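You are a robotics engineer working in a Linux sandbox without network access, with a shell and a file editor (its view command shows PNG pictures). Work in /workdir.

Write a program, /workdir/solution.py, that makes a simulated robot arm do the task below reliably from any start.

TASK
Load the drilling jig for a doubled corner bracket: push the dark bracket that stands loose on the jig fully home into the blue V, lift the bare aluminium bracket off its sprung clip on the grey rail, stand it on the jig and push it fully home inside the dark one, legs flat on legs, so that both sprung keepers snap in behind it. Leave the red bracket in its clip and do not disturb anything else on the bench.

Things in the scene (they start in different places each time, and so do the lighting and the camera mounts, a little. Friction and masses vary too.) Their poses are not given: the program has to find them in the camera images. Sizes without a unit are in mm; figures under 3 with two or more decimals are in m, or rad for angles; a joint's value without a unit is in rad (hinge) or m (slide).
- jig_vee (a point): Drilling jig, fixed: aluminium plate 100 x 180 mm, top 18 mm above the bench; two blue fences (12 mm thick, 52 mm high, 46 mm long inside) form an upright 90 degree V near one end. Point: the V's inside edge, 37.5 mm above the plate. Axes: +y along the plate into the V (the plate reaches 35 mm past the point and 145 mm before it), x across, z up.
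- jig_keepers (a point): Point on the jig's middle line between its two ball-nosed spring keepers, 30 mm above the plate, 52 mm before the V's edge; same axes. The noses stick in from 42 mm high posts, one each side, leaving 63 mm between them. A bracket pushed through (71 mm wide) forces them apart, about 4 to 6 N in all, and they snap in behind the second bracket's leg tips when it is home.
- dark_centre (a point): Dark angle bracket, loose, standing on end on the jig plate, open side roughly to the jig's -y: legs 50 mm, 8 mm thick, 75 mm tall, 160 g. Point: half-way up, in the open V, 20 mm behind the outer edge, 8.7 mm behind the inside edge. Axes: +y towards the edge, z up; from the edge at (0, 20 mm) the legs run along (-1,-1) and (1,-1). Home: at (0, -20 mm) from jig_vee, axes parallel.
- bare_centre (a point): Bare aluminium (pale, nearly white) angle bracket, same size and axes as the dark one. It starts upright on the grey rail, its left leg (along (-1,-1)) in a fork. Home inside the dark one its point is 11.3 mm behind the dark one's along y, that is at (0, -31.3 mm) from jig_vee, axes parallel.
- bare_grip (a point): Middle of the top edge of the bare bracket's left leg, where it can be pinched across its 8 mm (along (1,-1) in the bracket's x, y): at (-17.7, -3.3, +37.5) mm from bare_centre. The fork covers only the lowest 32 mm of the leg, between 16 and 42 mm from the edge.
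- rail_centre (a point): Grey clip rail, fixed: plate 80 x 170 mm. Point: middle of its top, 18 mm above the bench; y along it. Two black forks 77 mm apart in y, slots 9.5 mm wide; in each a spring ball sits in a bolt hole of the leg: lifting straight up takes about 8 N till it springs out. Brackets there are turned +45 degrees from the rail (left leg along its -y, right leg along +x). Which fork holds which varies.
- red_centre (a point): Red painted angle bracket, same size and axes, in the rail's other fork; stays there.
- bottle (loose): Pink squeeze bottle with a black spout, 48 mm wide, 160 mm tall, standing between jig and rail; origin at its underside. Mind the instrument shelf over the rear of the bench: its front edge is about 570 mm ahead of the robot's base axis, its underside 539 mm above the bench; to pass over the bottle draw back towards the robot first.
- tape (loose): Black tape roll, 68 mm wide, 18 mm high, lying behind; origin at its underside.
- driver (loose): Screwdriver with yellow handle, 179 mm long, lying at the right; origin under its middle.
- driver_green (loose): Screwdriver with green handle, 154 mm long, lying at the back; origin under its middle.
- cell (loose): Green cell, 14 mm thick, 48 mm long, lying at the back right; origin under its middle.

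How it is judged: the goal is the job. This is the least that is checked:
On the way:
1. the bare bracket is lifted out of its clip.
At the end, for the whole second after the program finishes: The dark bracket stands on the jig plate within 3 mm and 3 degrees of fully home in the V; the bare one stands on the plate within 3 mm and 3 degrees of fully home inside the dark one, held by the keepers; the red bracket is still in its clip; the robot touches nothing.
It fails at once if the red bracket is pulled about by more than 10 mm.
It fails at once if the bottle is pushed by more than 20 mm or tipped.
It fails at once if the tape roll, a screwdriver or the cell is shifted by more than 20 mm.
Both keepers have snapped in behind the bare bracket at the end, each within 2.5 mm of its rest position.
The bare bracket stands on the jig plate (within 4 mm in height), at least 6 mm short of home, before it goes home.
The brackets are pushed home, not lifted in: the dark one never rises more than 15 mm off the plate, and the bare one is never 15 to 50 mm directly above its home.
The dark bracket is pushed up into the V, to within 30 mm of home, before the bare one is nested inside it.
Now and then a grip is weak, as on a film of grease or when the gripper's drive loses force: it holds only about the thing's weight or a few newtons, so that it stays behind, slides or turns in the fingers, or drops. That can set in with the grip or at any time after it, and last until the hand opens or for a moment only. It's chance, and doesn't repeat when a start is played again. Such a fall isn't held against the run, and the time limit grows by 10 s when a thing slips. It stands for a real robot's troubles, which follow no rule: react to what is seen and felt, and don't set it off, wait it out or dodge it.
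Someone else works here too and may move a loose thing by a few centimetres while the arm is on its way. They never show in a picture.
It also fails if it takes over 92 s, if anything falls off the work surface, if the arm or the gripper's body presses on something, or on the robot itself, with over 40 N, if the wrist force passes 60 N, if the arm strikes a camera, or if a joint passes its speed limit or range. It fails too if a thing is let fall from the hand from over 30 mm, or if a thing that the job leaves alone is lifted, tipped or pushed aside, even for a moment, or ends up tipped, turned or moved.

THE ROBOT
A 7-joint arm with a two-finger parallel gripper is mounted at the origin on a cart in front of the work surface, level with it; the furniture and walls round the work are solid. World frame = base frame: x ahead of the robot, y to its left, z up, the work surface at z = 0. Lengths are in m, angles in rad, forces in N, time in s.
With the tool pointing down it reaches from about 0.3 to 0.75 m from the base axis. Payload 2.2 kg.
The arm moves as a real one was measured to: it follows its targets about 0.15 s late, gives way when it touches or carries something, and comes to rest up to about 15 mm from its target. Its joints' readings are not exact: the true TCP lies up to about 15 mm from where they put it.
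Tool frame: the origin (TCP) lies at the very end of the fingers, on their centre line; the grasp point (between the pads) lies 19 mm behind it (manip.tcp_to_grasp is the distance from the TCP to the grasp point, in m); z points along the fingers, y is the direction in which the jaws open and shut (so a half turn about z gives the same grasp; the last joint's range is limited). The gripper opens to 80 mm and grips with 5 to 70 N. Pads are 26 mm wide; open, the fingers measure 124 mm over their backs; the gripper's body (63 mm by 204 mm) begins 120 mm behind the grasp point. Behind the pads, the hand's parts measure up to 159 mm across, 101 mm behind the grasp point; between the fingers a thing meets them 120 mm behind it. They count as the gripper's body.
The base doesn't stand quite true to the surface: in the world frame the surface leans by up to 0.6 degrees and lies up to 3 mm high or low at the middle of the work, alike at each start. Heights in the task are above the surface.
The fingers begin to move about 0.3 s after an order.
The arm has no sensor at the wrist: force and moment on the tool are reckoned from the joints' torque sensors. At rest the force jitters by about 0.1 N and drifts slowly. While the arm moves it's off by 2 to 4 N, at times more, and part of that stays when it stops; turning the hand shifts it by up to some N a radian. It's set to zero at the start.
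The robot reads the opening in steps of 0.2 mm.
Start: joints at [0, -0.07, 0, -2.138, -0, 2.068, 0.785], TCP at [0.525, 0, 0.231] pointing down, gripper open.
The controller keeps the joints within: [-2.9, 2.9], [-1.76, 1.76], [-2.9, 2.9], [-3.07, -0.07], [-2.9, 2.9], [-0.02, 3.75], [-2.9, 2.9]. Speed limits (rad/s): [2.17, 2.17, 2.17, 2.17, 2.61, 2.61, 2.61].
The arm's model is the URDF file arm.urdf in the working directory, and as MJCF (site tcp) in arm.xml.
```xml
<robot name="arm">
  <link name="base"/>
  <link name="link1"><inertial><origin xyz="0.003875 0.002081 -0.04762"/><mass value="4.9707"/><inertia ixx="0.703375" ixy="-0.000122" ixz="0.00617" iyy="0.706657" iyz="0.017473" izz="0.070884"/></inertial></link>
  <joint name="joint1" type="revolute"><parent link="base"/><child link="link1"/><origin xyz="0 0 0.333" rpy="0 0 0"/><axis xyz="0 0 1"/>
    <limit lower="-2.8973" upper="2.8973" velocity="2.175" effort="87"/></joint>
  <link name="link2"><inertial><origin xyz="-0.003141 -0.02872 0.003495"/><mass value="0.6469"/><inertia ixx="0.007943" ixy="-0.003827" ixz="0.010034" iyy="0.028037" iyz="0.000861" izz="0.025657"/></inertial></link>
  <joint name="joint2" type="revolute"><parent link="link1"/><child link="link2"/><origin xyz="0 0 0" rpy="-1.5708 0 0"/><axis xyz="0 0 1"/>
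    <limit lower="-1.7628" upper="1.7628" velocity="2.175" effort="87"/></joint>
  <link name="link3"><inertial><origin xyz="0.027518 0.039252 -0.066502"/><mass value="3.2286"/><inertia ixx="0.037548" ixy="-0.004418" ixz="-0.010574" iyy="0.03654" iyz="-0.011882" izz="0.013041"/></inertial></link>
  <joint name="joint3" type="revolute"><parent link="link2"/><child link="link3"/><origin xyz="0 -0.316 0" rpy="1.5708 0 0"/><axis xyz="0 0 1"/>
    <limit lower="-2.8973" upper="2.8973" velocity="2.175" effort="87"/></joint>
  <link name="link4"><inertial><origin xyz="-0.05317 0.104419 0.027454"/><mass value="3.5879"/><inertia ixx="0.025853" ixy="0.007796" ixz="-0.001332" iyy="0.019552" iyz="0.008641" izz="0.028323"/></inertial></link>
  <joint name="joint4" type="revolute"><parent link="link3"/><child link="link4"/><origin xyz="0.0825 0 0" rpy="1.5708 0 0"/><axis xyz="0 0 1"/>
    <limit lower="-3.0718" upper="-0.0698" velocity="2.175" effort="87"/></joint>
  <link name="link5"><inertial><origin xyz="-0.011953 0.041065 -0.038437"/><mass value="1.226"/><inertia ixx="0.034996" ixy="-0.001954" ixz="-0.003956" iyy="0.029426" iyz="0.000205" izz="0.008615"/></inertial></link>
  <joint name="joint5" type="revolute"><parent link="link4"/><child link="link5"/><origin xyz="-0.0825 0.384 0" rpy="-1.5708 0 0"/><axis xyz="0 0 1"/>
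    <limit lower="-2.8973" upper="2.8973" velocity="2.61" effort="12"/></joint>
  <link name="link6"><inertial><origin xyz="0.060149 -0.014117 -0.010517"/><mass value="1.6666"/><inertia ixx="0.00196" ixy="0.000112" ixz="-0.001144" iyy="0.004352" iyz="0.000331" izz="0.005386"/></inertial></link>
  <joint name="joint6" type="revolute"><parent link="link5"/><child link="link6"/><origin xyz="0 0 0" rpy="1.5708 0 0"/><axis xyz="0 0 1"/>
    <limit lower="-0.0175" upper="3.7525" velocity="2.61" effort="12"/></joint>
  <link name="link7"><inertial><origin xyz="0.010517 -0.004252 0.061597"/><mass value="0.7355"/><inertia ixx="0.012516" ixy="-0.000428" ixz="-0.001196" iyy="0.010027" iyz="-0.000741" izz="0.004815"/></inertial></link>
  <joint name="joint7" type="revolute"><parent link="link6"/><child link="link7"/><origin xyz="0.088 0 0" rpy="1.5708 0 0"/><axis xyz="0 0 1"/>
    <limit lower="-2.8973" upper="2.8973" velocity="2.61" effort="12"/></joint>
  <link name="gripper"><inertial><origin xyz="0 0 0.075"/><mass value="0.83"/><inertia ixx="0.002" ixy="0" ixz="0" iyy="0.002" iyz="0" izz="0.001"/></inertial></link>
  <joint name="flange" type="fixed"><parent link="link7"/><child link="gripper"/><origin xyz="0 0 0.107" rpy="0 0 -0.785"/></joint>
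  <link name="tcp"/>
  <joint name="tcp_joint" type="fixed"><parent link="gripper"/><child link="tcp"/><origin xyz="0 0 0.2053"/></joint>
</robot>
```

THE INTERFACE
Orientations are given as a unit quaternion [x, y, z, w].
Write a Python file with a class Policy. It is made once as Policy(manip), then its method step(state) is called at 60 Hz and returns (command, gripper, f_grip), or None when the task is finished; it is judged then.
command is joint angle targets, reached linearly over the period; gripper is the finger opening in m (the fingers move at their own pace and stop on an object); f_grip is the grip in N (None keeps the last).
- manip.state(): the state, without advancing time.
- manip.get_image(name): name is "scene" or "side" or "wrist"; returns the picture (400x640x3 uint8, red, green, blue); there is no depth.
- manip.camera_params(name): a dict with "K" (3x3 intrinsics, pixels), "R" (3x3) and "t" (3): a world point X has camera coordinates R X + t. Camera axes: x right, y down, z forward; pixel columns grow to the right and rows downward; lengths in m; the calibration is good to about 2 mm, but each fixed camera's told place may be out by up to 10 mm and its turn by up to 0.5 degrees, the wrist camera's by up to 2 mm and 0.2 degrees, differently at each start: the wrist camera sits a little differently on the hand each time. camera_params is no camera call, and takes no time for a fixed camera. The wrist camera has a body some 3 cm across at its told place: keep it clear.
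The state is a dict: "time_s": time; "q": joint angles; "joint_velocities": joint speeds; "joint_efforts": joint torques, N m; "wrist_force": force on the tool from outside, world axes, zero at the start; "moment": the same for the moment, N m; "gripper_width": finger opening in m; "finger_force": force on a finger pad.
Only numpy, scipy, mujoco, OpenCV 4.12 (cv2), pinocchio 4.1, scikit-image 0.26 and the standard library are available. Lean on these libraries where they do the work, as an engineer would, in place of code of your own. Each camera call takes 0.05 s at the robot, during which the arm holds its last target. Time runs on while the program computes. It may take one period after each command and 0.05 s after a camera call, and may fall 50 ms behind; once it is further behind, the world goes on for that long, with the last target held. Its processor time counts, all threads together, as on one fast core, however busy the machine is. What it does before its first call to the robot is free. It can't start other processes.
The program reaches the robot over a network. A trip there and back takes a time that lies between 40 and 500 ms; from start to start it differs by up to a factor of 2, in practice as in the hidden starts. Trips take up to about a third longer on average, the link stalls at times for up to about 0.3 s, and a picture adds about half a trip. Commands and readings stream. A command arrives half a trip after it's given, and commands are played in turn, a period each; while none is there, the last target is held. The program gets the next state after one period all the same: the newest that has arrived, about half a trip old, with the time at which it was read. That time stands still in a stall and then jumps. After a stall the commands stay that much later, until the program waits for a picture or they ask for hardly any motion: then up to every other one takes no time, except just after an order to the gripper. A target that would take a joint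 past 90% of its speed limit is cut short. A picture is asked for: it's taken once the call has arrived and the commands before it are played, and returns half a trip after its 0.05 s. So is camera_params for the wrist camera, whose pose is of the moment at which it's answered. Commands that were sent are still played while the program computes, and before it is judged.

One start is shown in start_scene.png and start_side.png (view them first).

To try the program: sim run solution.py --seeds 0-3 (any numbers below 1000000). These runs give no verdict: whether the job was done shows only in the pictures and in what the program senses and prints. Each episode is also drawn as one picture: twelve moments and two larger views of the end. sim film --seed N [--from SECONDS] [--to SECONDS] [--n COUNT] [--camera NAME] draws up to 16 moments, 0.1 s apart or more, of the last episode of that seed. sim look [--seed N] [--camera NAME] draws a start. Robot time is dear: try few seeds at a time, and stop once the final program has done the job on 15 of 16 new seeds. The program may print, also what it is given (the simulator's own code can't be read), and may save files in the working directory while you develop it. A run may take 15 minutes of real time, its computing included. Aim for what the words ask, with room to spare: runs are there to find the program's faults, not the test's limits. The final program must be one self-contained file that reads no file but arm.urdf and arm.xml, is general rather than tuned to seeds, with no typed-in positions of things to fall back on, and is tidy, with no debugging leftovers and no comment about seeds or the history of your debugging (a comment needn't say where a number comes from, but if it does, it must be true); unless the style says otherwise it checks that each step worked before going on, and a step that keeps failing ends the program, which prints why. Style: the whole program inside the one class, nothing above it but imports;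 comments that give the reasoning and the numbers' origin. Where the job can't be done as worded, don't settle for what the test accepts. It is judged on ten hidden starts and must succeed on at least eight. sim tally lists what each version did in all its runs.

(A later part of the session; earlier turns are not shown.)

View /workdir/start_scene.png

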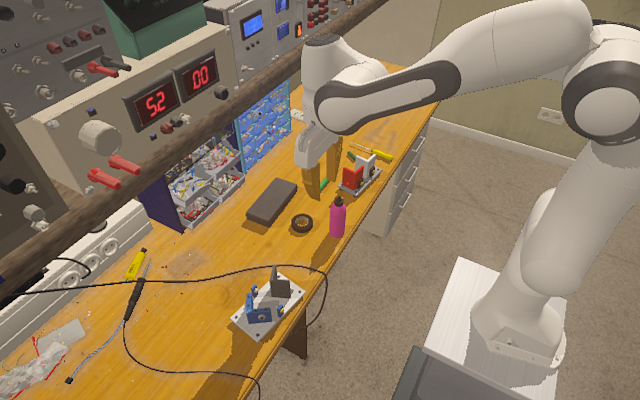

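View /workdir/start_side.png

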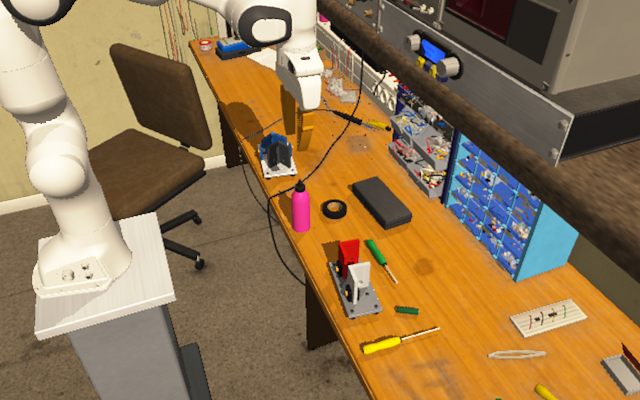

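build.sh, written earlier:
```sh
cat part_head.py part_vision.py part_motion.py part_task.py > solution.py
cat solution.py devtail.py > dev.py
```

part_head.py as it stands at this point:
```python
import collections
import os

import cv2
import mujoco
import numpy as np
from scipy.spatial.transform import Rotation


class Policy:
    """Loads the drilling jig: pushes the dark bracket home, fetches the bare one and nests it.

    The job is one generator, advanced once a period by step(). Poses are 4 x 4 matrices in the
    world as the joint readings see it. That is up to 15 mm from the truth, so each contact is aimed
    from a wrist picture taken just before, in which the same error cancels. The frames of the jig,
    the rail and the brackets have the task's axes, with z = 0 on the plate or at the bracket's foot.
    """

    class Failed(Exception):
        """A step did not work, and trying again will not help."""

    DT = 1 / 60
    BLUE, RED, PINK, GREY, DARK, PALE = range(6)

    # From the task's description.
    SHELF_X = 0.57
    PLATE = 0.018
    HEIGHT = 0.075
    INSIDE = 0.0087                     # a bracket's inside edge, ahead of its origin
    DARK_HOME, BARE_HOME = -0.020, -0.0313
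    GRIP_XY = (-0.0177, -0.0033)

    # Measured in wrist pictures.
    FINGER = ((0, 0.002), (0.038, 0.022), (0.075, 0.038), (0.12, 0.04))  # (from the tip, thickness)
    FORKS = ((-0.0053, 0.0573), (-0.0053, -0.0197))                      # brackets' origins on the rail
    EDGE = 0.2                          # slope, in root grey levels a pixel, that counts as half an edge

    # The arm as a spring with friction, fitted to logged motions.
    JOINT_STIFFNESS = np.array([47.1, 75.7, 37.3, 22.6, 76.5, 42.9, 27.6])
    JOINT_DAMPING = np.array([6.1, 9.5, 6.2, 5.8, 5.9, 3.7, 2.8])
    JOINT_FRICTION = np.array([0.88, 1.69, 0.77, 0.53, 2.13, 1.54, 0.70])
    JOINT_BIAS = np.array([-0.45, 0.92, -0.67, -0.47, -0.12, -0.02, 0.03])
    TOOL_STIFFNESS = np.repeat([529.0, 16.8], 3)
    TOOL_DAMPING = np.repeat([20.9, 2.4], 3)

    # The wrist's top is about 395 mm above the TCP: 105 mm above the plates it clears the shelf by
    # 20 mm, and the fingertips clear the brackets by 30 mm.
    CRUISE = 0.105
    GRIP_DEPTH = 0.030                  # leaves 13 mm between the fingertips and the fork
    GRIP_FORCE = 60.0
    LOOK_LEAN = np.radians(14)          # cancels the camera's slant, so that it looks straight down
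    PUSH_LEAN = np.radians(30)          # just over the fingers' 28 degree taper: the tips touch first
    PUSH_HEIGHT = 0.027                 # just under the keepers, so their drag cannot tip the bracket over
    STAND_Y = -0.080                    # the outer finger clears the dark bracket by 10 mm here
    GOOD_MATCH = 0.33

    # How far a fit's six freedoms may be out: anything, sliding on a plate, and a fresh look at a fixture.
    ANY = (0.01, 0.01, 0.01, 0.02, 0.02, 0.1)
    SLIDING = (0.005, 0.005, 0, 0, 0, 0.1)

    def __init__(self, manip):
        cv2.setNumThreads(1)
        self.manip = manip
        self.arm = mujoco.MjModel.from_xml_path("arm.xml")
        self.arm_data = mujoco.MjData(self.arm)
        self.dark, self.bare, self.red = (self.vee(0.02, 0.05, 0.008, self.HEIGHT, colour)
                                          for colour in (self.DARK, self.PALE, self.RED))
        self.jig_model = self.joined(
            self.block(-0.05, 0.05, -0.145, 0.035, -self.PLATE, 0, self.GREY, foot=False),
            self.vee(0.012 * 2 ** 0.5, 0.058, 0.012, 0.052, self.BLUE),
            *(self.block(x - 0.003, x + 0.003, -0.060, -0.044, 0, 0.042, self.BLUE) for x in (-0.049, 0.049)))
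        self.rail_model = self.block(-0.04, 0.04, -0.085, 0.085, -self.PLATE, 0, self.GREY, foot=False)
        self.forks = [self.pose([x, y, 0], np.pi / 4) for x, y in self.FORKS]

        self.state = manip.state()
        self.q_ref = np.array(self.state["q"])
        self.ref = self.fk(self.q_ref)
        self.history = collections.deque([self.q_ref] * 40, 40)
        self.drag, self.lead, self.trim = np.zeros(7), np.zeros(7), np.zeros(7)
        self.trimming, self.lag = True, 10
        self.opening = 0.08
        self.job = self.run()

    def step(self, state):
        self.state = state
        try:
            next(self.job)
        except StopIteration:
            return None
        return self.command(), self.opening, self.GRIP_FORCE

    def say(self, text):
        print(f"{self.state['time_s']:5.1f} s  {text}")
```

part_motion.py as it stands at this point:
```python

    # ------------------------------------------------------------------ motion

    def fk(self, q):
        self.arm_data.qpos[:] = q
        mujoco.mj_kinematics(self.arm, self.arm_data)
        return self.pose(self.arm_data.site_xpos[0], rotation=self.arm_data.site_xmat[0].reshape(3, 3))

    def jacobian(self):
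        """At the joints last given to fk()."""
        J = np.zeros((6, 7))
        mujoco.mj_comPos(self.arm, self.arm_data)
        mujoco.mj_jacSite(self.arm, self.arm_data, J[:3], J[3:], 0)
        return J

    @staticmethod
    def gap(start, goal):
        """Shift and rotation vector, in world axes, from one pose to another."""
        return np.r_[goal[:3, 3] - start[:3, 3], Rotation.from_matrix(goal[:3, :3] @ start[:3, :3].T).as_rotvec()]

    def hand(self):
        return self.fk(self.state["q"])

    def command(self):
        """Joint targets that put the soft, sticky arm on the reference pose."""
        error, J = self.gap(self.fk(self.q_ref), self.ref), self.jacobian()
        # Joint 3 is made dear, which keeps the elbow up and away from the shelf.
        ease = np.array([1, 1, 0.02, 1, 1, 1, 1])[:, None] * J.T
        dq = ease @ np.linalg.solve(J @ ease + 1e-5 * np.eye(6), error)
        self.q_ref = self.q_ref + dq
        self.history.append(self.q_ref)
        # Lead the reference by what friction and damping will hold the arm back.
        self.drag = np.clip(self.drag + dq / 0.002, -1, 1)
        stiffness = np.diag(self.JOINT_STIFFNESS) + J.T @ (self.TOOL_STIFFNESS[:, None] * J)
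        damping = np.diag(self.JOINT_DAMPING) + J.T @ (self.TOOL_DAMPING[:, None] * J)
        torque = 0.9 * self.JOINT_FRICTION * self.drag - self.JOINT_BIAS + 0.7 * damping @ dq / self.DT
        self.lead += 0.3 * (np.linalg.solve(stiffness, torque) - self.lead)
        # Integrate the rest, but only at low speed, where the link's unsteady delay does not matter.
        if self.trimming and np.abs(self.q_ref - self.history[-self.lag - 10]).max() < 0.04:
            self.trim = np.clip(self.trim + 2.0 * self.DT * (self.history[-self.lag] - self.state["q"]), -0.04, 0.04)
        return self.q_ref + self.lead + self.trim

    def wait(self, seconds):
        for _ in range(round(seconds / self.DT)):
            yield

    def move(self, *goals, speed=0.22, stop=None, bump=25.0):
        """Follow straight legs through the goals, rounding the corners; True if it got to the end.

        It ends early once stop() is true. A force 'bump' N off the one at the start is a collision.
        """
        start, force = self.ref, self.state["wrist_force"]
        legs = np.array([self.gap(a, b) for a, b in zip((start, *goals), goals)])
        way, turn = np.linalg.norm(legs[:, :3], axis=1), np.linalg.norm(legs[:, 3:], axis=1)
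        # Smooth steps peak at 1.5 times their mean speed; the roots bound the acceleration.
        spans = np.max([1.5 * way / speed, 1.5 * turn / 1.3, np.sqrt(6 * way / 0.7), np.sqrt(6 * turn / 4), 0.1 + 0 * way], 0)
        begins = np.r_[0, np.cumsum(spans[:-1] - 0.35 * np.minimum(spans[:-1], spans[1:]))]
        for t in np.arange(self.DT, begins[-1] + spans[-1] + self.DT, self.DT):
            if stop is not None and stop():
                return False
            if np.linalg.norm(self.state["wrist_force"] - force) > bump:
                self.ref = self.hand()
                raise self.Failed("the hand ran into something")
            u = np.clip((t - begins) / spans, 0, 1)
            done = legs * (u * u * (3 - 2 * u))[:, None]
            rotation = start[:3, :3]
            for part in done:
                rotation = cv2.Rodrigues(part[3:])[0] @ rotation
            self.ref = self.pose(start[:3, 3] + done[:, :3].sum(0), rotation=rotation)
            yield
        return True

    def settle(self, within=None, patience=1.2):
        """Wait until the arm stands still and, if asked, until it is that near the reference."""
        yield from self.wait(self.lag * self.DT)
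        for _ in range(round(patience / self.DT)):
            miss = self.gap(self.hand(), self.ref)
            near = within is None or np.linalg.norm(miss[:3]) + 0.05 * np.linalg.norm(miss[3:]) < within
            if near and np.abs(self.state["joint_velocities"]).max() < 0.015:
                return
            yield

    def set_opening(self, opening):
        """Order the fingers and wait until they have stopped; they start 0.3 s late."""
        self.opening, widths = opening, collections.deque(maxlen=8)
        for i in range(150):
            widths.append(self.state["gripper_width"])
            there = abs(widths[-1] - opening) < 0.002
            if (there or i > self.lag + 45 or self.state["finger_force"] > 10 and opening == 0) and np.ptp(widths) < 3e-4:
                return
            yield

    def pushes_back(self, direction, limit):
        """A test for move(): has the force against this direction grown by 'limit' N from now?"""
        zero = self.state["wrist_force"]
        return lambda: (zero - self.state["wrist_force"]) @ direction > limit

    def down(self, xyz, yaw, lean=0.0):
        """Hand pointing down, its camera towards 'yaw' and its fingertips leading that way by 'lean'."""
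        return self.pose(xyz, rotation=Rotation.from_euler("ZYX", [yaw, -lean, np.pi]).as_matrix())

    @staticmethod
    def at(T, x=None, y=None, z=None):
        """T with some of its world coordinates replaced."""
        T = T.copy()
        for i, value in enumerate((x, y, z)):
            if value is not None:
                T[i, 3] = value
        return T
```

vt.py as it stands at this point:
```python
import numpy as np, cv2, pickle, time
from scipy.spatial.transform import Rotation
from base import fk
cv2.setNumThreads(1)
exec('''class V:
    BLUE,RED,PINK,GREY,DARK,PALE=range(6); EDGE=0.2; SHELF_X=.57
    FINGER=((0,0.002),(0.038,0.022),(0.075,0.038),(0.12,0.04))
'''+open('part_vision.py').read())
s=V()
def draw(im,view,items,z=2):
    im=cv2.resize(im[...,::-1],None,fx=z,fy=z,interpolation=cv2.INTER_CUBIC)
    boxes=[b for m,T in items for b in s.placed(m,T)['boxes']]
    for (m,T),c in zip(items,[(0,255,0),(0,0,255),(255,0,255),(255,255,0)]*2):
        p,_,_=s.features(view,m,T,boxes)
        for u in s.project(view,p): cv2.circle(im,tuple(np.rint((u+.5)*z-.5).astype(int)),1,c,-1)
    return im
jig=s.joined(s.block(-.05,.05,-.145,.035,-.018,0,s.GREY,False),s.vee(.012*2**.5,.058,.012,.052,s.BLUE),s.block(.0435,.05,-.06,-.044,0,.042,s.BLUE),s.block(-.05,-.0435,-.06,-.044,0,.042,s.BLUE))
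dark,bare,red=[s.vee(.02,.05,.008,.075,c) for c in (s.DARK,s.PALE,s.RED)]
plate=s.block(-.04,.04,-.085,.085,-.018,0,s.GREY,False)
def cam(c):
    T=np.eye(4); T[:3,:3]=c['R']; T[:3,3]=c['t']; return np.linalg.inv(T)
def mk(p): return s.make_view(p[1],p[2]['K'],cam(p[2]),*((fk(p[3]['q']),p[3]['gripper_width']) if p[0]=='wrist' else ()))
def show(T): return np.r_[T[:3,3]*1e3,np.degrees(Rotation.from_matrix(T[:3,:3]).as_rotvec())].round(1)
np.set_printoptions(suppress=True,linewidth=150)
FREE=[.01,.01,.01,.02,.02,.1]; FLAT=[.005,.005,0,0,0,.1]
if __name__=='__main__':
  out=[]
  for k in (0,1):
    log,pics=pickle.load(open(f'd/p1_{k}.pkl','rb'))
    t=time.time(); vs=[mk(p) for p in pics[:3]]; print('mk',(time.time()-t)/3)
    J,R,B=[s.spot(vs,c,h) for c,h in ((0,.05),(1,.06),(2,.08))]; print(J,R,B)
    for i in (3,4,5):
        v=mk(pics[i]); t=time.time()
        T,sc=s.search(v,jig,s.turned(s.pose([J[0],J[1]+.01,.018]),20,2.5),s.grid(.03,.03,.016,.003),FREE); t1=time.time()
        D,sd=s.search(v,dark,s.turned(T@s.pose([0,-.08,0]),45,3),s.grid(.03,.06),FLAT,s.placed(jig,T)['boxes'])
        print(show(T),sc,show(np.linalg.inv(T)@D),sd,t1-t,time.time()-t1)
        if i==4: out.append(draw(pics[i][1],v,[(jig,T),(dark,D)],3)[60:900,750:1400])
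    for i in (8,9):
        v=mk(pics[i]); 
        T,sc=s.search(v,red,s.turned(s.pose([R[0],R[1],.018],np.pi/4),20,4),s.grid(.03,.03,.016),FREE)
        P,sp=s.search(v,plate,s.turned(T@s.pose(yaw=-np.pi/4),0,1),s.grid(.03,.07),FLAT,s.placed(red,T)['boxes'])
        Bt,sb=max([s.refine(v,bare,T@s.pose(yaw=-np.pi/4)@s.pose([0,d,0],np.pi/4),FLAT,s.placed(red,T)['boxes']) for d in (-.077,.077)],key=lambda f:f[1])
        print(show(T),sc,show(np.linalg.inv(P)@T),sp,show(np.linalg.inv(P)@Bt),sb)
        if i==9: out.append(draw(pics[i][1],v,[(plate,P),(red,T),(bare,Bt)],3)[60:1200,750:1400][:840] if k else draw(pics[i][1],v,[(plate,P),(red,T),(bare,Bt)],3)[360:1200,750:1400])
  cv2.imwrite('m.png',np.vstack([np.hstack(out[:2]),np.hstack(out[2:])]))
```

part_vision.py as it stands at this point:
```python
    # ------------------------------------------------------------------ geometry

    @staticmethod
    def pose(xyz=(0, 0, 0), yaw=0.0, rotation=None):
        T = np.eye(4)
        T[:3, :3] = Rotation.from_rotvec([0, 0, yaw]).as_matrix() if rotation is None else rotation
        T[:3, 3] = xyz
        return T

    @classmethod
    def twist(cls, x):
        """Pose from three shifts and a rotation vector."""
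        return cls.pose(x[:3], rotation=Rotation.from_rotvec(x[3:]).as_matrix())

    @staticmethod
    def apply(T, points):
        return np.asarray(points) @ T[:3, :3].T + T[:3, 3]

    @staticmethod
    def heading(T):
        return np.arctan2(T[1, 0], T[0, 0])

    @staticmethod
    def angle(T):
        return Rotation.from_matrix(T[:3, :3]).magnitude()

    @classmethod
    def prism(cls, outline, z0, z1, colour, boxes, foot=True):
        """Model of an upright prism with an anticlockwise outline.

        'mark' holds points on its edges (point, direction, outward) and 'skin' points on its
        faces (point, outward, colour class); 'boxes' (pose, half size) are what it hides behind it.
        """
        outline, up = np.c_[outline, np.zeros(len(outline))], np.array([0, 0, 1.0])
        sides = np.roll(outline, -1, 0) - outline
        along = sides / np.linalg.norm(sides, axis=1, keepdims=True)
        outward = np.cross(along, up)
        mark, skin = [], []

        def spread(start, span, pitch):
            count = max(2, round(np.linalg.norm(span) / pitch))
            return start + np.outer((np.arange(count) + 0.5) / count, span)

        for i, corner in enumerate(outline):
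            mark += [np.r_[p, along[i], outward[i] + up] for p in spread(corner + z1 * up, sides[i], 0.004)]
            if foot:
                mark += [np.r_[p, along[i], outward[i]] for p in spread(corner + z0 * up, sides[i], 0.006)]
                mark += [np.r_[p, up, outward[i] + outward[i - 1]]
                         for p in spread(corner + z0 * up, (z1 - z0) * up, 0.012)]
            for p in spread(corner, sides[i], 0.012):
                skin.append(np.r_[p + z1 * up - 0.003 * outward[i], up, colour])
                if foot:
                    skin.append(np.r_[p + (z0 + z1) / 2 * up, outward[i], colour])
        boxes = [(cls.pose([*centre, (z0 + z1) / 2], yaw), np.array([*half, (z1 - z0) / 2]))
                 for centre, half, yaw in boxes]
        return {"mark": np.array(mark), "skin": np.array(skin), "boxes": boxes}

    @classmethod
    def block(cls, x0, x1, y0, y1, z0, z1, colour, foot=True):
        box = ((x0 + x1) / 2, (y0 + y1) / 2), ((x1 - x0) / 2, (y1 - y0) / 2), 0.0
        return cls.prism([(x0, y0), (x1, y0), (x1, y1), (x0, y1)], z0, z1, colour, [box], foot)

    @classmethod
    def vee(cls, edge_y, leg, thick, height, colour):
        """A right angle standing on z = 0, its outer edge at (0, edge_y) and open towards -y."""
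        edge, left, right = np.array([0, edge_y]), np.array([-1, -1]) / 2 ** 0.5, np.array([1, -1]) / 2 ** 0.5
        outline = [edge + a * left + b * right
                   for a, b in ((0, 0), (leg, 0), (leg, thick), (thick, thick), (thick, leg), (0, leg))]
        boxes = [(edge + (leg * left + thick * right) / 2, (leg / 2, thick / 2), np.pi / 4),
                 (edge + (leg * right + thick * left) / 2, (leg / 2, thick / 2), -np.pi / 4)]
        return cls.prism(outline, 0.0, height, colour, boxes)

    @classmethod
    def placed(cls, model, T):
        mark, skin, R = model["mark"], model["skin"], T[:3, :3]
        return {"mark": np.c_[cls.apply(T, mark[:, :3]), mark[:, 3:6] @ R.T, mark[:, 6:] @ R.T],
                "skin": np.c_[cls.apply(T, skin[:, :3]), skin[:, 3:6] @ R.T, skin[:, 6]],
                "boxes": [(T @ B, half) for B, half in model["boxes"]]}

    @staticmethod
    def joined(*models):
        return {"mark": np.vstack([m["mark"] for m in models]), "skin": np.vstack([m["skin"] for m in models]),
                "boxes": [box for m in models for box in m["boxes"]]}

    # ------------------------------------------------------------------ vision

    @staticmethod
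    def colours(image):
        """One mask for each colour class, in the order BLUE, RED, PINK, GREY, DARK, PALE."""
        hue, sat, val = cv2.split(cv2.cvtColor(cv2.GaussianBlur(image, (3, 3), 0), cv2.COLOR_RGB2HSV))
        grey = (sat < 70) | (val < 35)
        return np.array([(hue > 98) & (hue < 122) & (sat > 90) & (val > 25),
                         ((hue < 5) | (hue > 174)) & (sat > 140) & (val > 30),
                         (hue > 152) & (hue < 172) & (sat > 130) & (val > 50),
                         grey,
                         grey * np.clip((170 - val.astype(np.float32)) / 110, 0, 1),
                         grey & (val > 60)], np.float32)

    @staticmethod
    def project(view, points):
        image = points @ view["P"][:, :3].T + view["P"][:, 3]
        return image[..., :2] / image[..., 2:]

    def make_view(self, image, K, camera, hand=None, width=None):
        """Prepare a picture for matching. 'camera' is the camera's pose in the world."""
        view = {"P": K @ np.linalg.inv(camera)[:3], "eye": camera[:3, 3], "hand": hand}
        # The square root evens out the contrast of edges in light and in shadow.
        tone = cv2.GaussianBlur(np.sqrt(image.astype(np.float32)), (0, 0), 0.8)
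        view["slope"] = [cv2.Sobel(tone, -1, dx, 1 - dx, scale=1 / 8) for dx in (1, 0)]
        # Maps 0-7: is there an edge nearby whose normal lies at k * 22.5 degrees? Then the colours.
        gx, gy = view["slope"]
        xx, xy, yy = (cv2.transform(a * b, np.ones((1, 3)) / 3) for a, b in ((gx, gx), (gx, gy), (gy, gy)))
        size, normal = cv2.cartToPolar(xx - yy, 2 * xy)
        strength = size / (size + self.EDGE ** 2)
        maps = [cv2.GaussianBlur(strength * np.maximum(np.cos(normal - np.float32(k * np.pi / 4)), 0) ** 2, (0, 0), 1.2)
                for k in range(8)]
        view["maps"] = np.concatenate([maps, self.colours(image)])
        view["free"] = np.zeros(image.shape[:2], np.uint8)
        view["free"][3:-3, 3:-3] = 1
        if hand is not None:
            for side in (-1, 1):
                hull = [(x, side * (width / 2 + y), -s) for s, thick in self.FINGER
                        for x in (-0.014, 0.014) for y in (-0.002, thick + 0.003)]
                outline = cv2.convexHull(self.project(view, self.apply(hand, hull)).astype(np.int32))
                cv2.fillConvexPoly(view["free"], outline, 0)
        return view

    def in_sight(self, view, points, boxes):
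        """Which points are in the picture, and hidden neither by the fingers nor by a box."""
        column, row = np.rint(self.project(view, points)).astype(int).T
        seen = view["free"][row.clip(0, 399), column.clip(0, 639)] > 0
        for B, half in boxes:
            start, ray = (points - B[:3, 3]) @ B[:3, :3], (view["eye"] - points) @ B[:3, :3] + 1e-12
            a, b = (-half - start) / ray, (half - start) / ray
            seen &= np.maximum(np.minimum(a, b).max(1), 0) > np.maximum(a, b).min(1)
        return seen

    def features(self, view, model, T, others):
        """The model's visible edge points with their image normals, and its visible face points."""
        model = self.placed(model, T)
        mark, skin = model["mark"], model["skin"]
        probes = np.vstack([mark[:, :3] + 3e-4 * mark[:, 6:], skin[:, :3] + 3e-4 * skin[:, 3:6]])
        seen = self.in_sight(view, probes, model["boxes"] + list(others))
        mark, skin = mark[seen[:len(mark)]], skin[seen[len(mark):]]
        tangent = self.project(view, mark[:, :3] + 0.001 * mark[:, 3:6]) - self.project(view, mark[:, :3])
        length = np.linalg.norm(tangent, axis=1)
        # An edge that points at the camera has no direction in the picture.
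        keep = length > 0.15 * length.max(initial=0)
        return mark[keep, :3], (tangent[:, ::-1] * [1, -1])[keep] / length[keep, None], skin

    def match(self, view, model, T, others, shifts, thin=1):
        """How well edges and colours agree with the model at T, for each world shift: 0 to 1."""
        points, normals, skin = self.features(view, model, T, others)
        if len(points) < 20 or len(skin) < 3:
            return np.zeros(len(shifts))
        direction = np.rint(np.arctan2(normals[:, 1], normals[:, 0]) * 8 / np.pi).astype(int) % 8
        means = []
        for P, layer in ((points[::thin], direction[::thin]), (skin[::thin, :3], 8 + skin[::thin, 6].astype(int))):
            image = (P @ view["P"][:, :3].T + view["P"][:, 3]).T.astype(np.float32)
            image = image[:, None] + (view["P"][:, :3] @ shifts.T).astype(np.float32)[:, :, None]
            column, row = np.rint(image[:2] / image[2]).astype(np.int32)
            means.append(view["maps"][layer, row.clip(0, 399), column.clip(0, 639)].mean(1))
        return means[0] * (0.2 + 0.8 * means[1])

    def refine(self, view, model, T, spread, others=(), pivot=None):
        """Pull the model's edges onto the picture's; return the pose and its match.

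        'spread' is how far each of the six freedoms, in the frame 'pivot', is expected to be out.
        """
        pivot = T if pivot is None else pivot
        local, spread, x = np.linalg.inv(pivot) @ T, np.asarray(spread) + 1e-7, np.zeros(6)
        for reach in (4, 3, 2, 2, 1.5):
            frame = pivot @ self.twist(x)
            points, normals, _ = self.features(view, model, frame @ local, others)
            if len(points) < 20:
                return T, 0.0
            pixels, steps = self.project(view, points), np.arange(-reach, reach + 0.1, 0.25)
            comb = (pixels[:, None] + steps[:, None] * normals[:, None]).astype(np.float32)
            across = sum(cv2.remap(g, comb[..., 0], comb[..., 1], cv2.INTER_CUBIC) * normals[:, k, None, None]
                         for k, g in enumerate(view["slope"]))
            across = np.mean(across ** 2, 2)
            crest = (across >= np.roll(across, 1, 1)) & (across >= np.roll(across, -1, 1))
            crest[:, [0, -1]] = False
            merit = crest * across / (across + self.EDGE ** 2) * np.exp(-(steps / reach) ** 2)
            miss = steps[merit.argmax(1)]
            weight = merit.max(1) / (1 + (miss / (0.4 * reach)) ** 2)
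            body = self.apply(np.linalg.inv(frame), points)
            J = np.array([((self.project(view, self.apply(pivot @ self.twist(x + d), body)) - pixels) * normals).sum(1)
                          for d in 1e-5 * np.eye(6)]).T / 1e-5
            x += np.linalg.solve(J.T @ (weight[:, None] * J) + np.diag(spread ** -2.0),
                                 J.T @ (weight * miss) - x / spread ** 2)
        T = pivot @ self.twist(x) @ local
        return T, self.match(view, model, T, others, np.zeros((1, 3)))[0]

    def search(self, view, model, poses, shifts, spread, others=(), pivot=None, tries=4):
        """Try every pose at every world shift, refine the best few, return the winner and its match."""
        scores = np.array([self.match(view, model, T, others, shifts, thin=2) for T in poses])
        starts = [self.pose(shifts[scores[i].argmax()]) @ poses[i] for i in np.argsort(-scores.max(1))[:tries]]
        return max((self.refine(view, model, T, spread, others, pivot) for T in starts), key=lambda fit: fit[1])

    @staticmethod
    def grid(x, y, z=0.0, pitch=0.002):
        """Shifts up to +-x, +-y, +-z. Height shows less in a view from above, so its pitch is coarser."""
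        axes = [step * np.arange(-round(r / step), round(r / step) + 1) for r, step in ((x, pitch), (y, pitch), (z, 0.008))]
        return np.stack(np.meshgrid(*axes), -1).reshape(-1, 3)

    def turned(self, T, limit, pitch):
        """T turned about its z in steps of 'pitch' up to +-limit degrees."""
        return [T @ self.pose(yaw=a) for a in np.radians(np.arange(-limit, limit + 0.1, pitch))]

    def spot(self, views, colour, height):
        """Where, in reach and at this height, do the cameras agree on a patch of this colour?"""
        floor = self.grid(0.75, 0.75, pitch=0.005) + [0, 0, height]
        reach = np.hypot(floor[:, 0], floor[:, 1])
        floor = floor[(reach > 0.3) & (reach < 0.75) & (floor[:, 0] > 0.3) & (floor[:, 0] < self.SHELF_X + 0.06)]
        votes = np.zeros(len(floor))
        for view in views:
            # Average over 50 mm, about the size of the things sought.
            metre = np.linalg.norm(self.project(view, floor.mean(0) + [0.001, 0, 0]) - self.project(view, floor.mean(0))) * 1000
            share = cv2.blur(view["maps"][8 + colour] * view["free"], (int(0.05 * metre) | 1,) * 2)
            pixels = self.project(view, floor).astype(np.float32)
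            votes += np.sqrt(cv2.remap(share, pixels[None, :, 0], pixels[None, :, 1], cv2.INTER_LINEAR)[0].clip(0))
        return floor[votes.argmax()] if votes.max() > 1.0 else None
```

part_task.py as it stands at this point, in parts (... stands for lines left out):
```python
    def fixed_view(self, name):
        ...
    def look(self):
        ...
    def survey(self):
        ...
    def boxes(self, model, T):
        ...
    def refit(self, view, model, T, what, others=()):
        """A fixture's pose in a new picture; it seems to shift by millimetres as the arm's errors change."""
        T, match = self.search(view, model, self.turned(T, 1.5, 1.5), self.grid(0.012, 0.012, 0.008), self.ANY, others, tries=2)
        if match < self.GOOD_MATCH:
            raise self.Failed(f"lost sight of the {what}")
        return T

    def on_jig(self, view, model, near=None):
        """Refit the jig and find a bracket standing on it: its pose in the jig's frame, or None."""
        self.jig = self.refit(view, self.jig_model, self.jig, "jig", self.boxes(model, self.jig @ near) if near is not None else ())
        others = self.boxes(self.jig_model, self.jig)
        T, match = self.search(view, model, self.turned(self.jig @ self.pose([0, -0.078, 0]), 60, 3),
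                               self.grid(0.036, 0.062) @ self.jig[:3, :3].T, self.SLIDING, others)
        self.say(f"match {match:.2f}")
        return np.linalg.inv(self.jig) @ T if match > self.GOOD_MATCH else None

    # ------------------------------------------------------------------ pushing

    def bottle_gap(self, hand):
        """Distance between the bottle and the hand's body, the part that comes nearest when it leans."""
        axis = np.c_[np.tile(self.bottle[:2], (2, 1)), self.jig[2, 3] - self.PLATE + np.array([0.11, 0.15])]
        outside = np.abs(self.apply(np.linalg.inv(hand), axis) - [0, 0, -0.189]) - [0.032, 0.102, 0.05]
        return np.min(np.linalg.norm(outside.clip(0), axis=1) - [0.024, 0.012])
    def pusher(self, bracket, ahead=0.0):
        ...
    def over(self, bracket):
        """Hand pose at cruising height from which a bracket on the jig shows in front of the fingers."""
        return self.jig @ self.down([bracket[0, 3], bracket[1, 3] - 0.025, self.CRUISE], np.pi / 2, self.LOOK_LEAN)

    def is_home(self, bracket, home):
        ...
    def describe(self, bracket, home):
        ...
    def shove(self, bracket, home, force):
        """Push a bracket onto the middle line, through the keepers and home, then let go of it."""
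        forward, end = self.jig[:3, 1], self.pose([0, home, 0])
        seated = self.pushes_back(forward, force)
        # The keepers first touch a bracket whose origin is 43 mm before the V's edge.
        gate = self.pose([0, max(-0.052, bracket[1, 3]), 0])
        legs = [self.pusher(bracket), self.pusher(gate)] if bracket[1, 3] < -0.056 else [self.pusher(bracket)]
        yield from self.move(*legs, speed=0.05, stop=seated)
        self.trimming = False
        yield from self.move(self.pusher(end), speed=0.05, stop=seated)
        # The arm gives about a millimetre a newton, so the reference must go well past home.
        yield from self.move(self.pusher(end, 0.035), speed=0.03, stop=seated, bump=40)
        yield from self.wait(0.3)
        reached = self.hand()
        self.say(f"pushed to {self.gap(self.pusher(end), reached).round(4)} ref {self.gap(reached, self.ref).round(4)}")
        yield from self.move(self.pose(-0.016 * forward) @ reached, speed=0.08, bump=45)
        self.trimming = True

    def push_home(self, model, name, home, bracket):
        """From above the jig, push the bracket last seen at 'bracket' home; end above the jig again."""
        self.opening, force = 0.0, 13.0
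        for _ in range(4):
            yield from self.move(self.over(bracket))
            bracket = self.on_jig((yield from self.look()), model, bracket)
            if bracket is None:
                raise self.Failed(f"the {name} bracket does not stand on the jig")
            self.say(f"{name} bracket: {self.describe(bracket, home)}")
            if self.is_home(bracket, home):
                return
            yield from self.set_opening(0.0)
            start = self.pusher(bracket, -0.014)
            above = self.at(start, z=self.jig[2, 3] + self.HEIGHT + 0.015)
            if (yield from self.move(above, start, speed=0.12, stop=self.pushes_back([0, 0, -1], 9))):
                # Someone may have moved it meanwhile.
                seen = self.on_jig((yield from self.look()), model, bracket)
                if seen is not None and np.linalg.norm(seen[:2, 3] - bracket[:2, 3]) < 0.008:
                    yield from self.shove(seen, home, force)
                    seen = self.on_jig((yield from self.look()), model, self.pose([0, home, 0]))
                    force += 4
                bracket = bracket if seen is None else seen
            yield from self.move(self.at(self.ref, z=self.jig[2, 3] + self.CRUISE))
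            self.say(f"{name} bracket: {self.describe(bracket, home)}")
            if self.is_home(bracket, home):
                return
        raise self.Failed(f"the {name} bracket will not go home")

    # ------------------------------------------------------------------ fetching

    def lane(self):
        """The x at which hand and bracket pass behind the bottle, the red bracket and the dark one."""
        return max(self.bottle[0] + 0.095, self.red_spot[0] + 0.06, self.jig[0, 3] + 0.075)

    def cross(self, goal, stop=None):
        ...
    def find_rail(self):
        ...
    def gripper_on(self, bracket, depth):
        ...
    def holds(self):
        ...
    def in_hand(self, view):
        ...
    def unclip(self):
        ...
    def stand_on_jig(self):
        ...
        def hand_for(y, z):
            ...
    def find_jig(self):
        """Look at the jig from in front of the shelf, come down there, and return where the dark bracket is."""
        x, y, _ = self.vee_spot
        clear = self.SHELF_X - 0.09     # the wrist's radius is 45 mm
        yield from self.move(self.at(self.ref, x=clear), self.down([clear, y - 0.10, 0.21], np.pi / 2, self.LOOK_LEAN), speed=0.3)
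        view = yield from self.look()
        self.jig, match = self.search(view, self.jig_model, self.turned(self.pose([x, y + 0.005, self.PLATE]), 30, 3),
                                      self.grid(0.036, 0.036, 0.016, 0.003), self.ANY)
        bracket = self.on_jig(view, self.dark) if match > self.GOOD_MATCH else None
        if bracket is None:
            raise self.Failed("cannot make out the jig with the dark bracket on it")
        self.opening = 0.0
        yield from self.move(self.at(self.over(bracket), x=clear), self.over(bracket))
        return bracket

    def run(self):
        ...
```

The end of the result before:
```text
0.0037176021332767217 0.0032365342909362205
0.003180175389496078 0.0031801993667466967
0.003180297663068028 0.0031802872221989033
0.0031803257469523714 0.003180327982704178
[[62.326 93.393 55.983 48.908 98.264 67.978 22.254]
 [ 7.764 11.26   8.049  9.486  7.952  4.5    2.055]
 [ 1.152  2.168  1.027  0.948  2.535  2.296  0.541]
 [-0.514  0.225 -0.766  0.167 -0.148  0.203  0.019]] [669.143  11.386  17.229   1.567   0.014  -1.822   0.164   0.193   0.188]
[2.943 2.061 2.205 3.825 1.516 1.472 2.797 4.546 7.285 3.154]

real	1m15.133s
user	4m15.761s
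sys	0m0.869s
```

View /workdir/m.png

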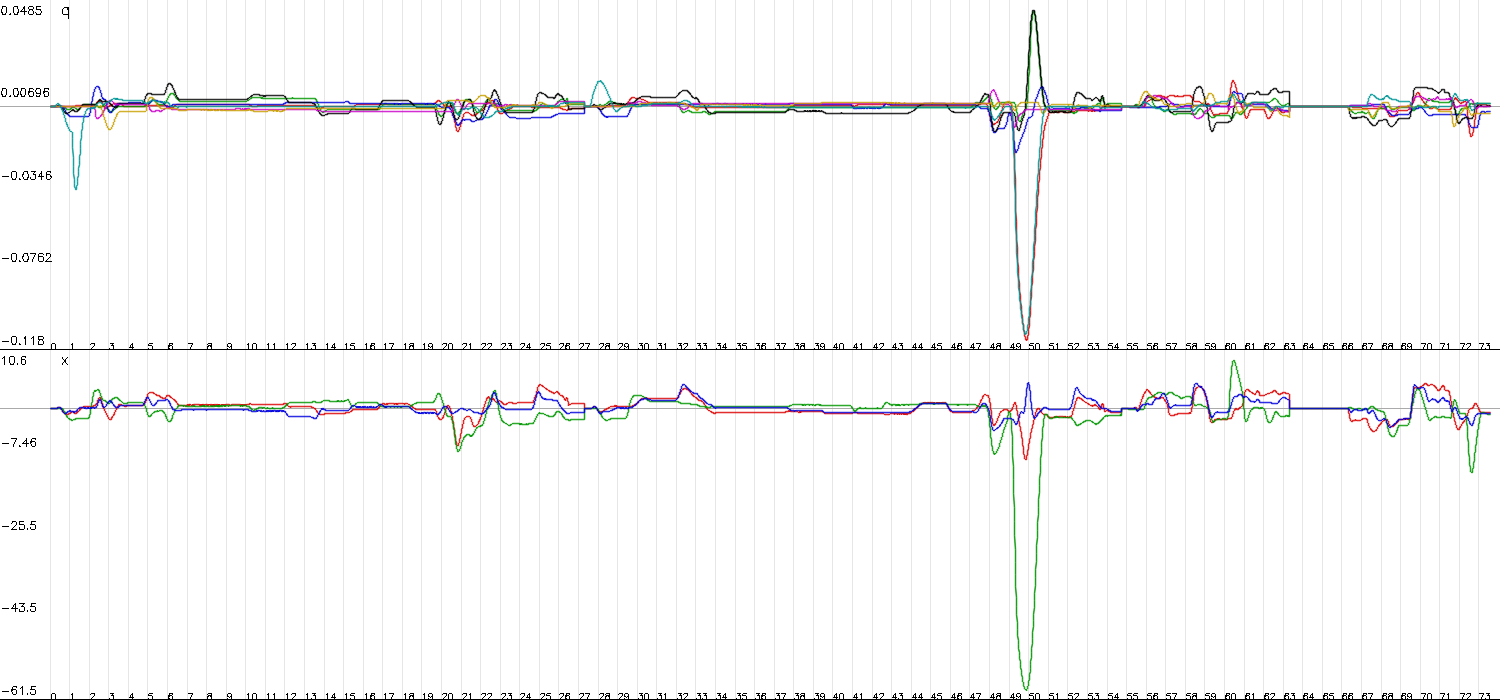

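```bash
cd /workdir; cat > ed.py <<'E'
def sub(f,a,b):
    s=open(f).read(); assert s.count(a)==1,(s.count(a),a); open(f,'w').write(s.replace(a,b))
def between(f,a,z,b):
    s=open(f).read(); i=s.index(a); j=s.index(z,i) if z else len(s); open(f,'w').write(s[:i]+b+s[j:])
E
python - <<'E'
from ed import *
between('part_head.py','    JOINT_STIFFNESS','\n    # The wrist\'s top','''    JOINT_STIFFNESS = np.array([62.0, 93.0, 56.0, 49.0, 98.0, 68.0, 22.0])
    JOINT_DAMPING = np.array([7.8, 11.3, 8.0, 9.5, 8.0, 4.5, 2.1])
    JOINT_FRICTION = np.array([1.15, 2.17, 1.03, 0.95, 2.54, 2.30, 0.54])
    JOINT_BIAS = np.array([-0.51, 1.18, -0.77, -0.70, -0.15, 0.04, 0.02])
    TOOL_STIFFNESS = np.repeat([670.0, 11.4], 3)
    TOOL_DAMPING = np.repeat([17.2, 1.6], 3)
''')
sub('part_head.py','self.trimming, self.lag = True, 10','self.trimming, self.lag, self.press = True, 10, np.zeros(3)')
sub('part_motion.py','''0.9 * self.JOINT_FRICTION * self.drag - self.JOINT_BIAS + 0.7 * damping @ dq / self.DT''','''(0.85 * self.JOINT_FRICTION * self.drag - self.JOINT_BIAS + 0.7 * damping @ dq / self.DT
                  + self.press @ J[:3])''')
sub('part_motion.py','    def down(self','''    def lean_on(self, direction, limit):
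        """Raise the push along this direction by 20 N a second until 'limit' N is felt, or twice that asked."""
        felt = self.pushes_back(direction, limit)
        for force in np.arange(0, 2 * limit, 20 * self.DT):
            if felt():
                return
            self.press = force * direction
            yield

    def down(self''')
between('part_vision.py','    def in_sight','    def refine','''    @staticmethod
    def unhidden(view, points, boxes):
        """Which points have no box between them and the camera."""
        frames, half = np.array([B for B, _ in boxes]), np.array([h for _, h in boxes])[:, None]
        start = (points - frames[:, None, :3, 3]) @ frames[:, :3, :3]
        ray = (view["eye"] - points) @ frames[:, :3, :3] + 1e-12
        a, b = (-half - start) / ray, (half - start) / ray
        return (np.maximum(np.minimum(a, b).max(2), 0) > np.maximum(a, b).min(2)).all(0)

    def features(self, view, model, T, others):
        """The model's unhidden edge points with their image normals, and its unhidden face points."""
        model = self.placed(model, T)
        mark, skin = model["mark"], model["skin"]
        probes = np.vstack([mark[:, :3] + 3e-4 * mark[:, 6:], skin[:, :3] + 3e-4 * skin[:, 3:6]])
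        seen = self.unhidden(view, probes, model["boxes"] + list(others))
        mark, skin = mark[seen[:len(mark)]], skin[seen[len(mark):]]
        tangent = self.project(view, mark[:, :3] + 0.001 * mark[:, 3:6]) - self.project(view, mark[:, :3])
        length = np.linalg.norm(tangent, axis=1)
        # An edge that points at the camera has no direction in the picture.
        keep = length > 0.15 * length.max(initial=0)
        return mark[keep, :3], (tangent[:, ::-1] * [1, -1])[keep] / length[keep, None], skin

    def match(self, view, model, T, others, shifts, thin=1):
        """How well edges and colours agree with the model at T, for each world shift: 0 to 1."""
        points, normals, skin = self.features(view, model, T, others)
        if len(points) < 20 or len(skin) < 3:
            return np.zeros(len(shifts))
        direction = np.rint(np.arctan2(normals[:, 1], normals[:, 0]) * 8 / np.pi).astype(int) % 8
        means = []
        for P, layer in ((points[::thin], direction[::thin]), (skin[::thin, :3], 8 + skin[::thin, 6].astype(int))):
            image = (P @ view["P"][:, :3].T + view["P"][:, 3]).T.astype(np.float32)
            image = image[:, None] + (view["P"][:, :3] @ shifts.T).astype(np.float32)[:, :, None]
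            column, row = np.rint(image[:2] / image[2]).astype(np.int32)
            pixel = row.clip(0, 399) * 640 + column.clip(0, 639)
            # Points behind the fingers or outside the picture count only a little against the pose.
            free = view["free"].take(pixel)
            means.append((view["maps"].take(pixel + layer * 400 * 640) * free).sum(1) / (0.75 * free.sum(1) + 0.25 * len(P)))
        return means[0] * (0.2 + 0.8 * means[1])

''')
sub('part_vision.py','''            if len(points) < 20:
                return T, 0.0
            pixels, steps = self.project(view, points), np.arange(-reach, reach + 0.1, 0.25)
''','''            pixels, steps = self.project(view, points), np.arange(-reach, reach + 0.1, 0.25)
            column, row = np.rint(pixels).astype(int).T
            free = view["free"][row.clip(0, 399), column.clip(0, 639)] > 0
            if free.sum() < 20:
                return T, 0.0
            points, normals, pixels = points[free], normals[free], pixels[free]
''')
between('part_task.py','    def on_jig','    # ------------------------------------------------------------------ pushing','''    def on_jig(self, view, model, near):
        """Refit the jig and find a bracket standing anywhere on it: its pose in the jig's frame, or None."""
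        self.jig = self.refit(view, self.jig_model, self.jig, "jig", self.boxes(model, self.jig @ near))
        # The plate is searched in strips, since which faces show changes from one to the next.
        poses = [T for y in (-0.036, -0.076, -0.116) for T in self.turned(self.jig @ self.pose([0, y, 0]), 60, 4)]
        T, match = self.search(view, model, poses + [self.jig @ near], self.grid(0.036, 0.02) @ self.jig[:3, :3].T,
                               self.SLIDING, self.boxes(self.jig_model, self.jig))
        self.say(f"match {match:.2f}")
        if match < self.GOOD_MATCH:
            return None
        # Now that it is known what the bracket hides of the jig, fit both once more.
        bracket = np.linalg.inv(self.jig) @ T
        self.jig, _ = self.refine(view, self.jig_model, self.jig, self.ANY, self.boxes(model, T))
        T, _ = self.refine(view, model, self.jig @ bracket, self.SLIDING, self.boxes(self.jig_model, self.jig))
        return np.linalg.inv(self.jig) @ T

''')
sub('part_task.py','''        return self.jig @ self.down([bracket[0, 3], bracket[1, 3] - 0.025, self.CRUISE], np.pi / 2, self.LOOK_LEAN)''','''        y = min(bracket[1, 3] - 0.025, -0.085)
        return self.jig @ self.down([bracket[0, 3], y, self.CRUISE], np.pi / 2, self.LOOK_LEAN)''')
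between('part_task.py','        yield from self.move(self.pusher(end), speed','    # ------------------------------------------------------------------ fetching','''        yield from self.move(self.pusher(end), speed=0.05, stop=seated)
        yield from self.lean_on(forward, force)
        yield from self.wait(0.3)
        self.say(f"pushed to {self.gap(self.pusher(end), self.hand()).round(4)} press {self.press.round(1)}")
        self.press = np.zeros(3)
        yield from self.move(self.pose(-0.016 * forward) @ self.ref, speed=0.08, bump=45)
        self.trimming = True

    def push_home(self, model, name, home, bracket):
        """From above the jig, push the bracket last seen at 'bracket' home; end above the jig again."""
        self.opening, force = 0.0, 10.0
        for tries_left in range(4, -1, -1):
            yield from self.move(self.at(self.ref, z=self.jig[2, 3] + self.CRUISE), self.over(bracket))
            bracket = self.on_jig((yield from self.look()), model, bracket)
            if bracket is None:
                raise self.Failed(f"the {name} bracket does not stand on the jig")
            self.say(f"{name} bracket: {self.describe(bracket, home)}")
            if self.is_home(bracket, home):
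                return
            if not tries_left:
                raise self.Failed(f"the {name} bracket will not go home")
            yield from self.set_opening(0.0)
            start = self.pusher(bracket, -0.014)
            above = self.at(start, z=self.jig[2, 3] + self.HEIGHT + 0.015)
            if (yield from self.move(above, start, speed=0.12, stop=self.pushes_back([0, 0, -1], 9))):
                # Someone may have moved it meanwhile.
                seen = self.on_jig((yield from self.look()), model, bracket)
                if seen is not None and np.linalg.norm(seen[:2, 3] - bracket[:2, 3]) < 0.008:
                    yield from self.shove(seen, home, force)
                    bracket, force = self.pose([0, home, 0]), force + 3

''')
sub('part_task.py','self.on_jig(view, self.dark) if','self.on_jig(view, self.dark, self.pose([0, self.STAND_Y, 0])) if')
E
sh build.sh; sim run dev.py --seeds 0-1
```

```text
seed 0: ran (65.53 s, 2.51 s of it while the program computed)
  peaks (forces smoothed over 0.04 s; joint_speed as a share of its limit): {'wrist_N': 16.48, 'joint_speed': 0.64}
  printed:
      3.5 s  match 0.55
      5.7 s  match 0.64
      5.7 s  dark bracket: +4.4 mm across, 69.3 mm short of home, turned +14.5 degrees
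      7.5 s  match 0.52
     11.2 s  pushed to [-0.002   0.0022  0.001  -0.0041 -0.005   0.0005] press [ 2.5 14.1 -0.2]
     13.3 s  match 0.64
     13.3 s  dark bracket: +0.2 mm across, -0.6 mm short of home, turned -0.1 degrees
     18.5 s  rail [np.float64(0.23548287398726855), np.float64(0.78092041015625)]
     22.9 s  grip miss [-0.0025  0.0007  0.0009 -0.0004  0.0079 -0.0118]
     26.0 s  in hand 0.59 [-0.0003  0.0038 -0.0088  0.2127  0.0157  0.0026] 0.005712 60.0
     29.8 s  in hand 0.60 [-0.0011 -0.0004 -0.0033 -0.0003  0.0009 -0.001 ] 0.005712 60.0
     32.0 s  landed True [-0.0034 -0.0012  0.0026 -0.0072  0.0132 -0.0012]
     35.6 s  match 0.50
     35.6 s  bare bracket: +0.0 mm across, -11.5 mm short of home, turned +0.2 degrees
     37.5 s  match 0.56
     39.8 s  pushed to [ 0.0027  0.0139  0.0034  0.0057 -0.0141  0.0248] press [ 3.3 19.4 -0.3]
     42.0 s  match 0.52
     42.0 s  bare bracket: -0.0 mm across, -11.4 mm short of home, turned +0.0 degrees
     44.3 s  match 0.50
     46.8 s  pushed to [ 0.0015  0.0157  0.0075  0.0081 -0.0164  0.0276] press [ 4.3 25.3 -0.3]
     49.0 s  match 0.51
     49.0 s  bare bracket: -0.1 mm across, -11.5 mm short of home, turned +0.0 degrees
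     51.2 s  match 0.49
     54.1 s  pushed to [ 0.0011  0.0159  0.0061  0.0037 -0.0162  0.0349] press [ 5.2 31.2 -0.4]
     56.3 s  match 0.52
     56.3 s  bare bracket: -0.0 mm across, -11.4 mm short of home, turned +0.1 degrees
     58.4 s  match 0.49
     61.5 s  pushed to [ 0.0013  0.0165  0.0066  0.0002 -0.019   0.0427] press [ 6.2 37.1 -0.4]
     63.8 s  match 0.51
     63.8 s  bare bracket: -0.0 mm across, -11.5 mm short of home, turned -0.0 degrees
     63.8 s  giving up: the bare bracket will not go home
    /workdir/d/run_2541566.pkl
seed 1: ran (52.88 s, 1.92 s of it while the program computed)
  peaks (forces smoothed over 0.04 s; joint_speed as a share of its limit): {'wrist_N': 13.22, 'joint_speed': 0.78}
  printed:
      3.5 s  match 0.48
      6.0 s  match 0.59
      6.0 s  dark bracket: -4.7 mm across, 70.6 mm short of home, turned -6.9 degrees
      8.1 s  match 0.44
     12.1 s  pushed to [ 0.001   0.0014 -0.0022 -0.0058 -0.0059  0.0026] press [-3.1 19.4 -0.5]
     14.3 s  match 0.52
     14.3 s  dark bracket: -0.1 mm across, -0.2 mm short of home, turned -0.1 degrees
     20.1 s  rail [np.float64(0.7043617856020633), np.float64(0.20449902875287398)]
     24.4 s  grip miss [-0.0017 -0.0014  0.0009 -0.0043  0.0052 -0.0025]
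     26.8 s  in hand 0.49 [ 0.0012  0.0005 -0.0013 -0.0052  0.0003  0.    ] 0.005712 60.0
     31.6 s  in hand 0.46 [ 0.0014 -0.0006 -0.0019 -0.0034  0.0024  0.0005] 0.005712 60.0
     34.1 s  landed True [-0.0006  0.0006  0.0017  0.0016  0.0004  0.0002]
     37.5 s  match 0.51
     37.5 s  bare bracket: -0.1 mm across, -11.5 mm short of home, turned +0.1 degrees
     41.3 s  match 0.53
     41.3 s  bare bracket: -0.0 mm across, -11.4 mm short of home, turned -0.0 degrees
     44.4 s  match 0.52
     44.4 s  bare bracket: -0.1 mm across, -11.4 mm short of home, turned +0.0 degrees
     47.5 s  match 0.48
     47.5 s  bare bracket: -0.0 mm across, -11.4 mm short of home, turned +0.0 degrees
     49.3 s  match 0.22
     51.1 s  match 0.52
     51.1 s  bare bracket: -0.0 mm across, -11.4 mm short of home, turned -0.0 degrees
     51.1 s  giving up: the bare bracket will not go home
    /workdir/d/run_2540058.pkl
seed 0 drawn, picture: /workdir/pics/film_7_0.png
seed 1 drawn, picture: /workdir/pics/film_7_1.png
2 run
```

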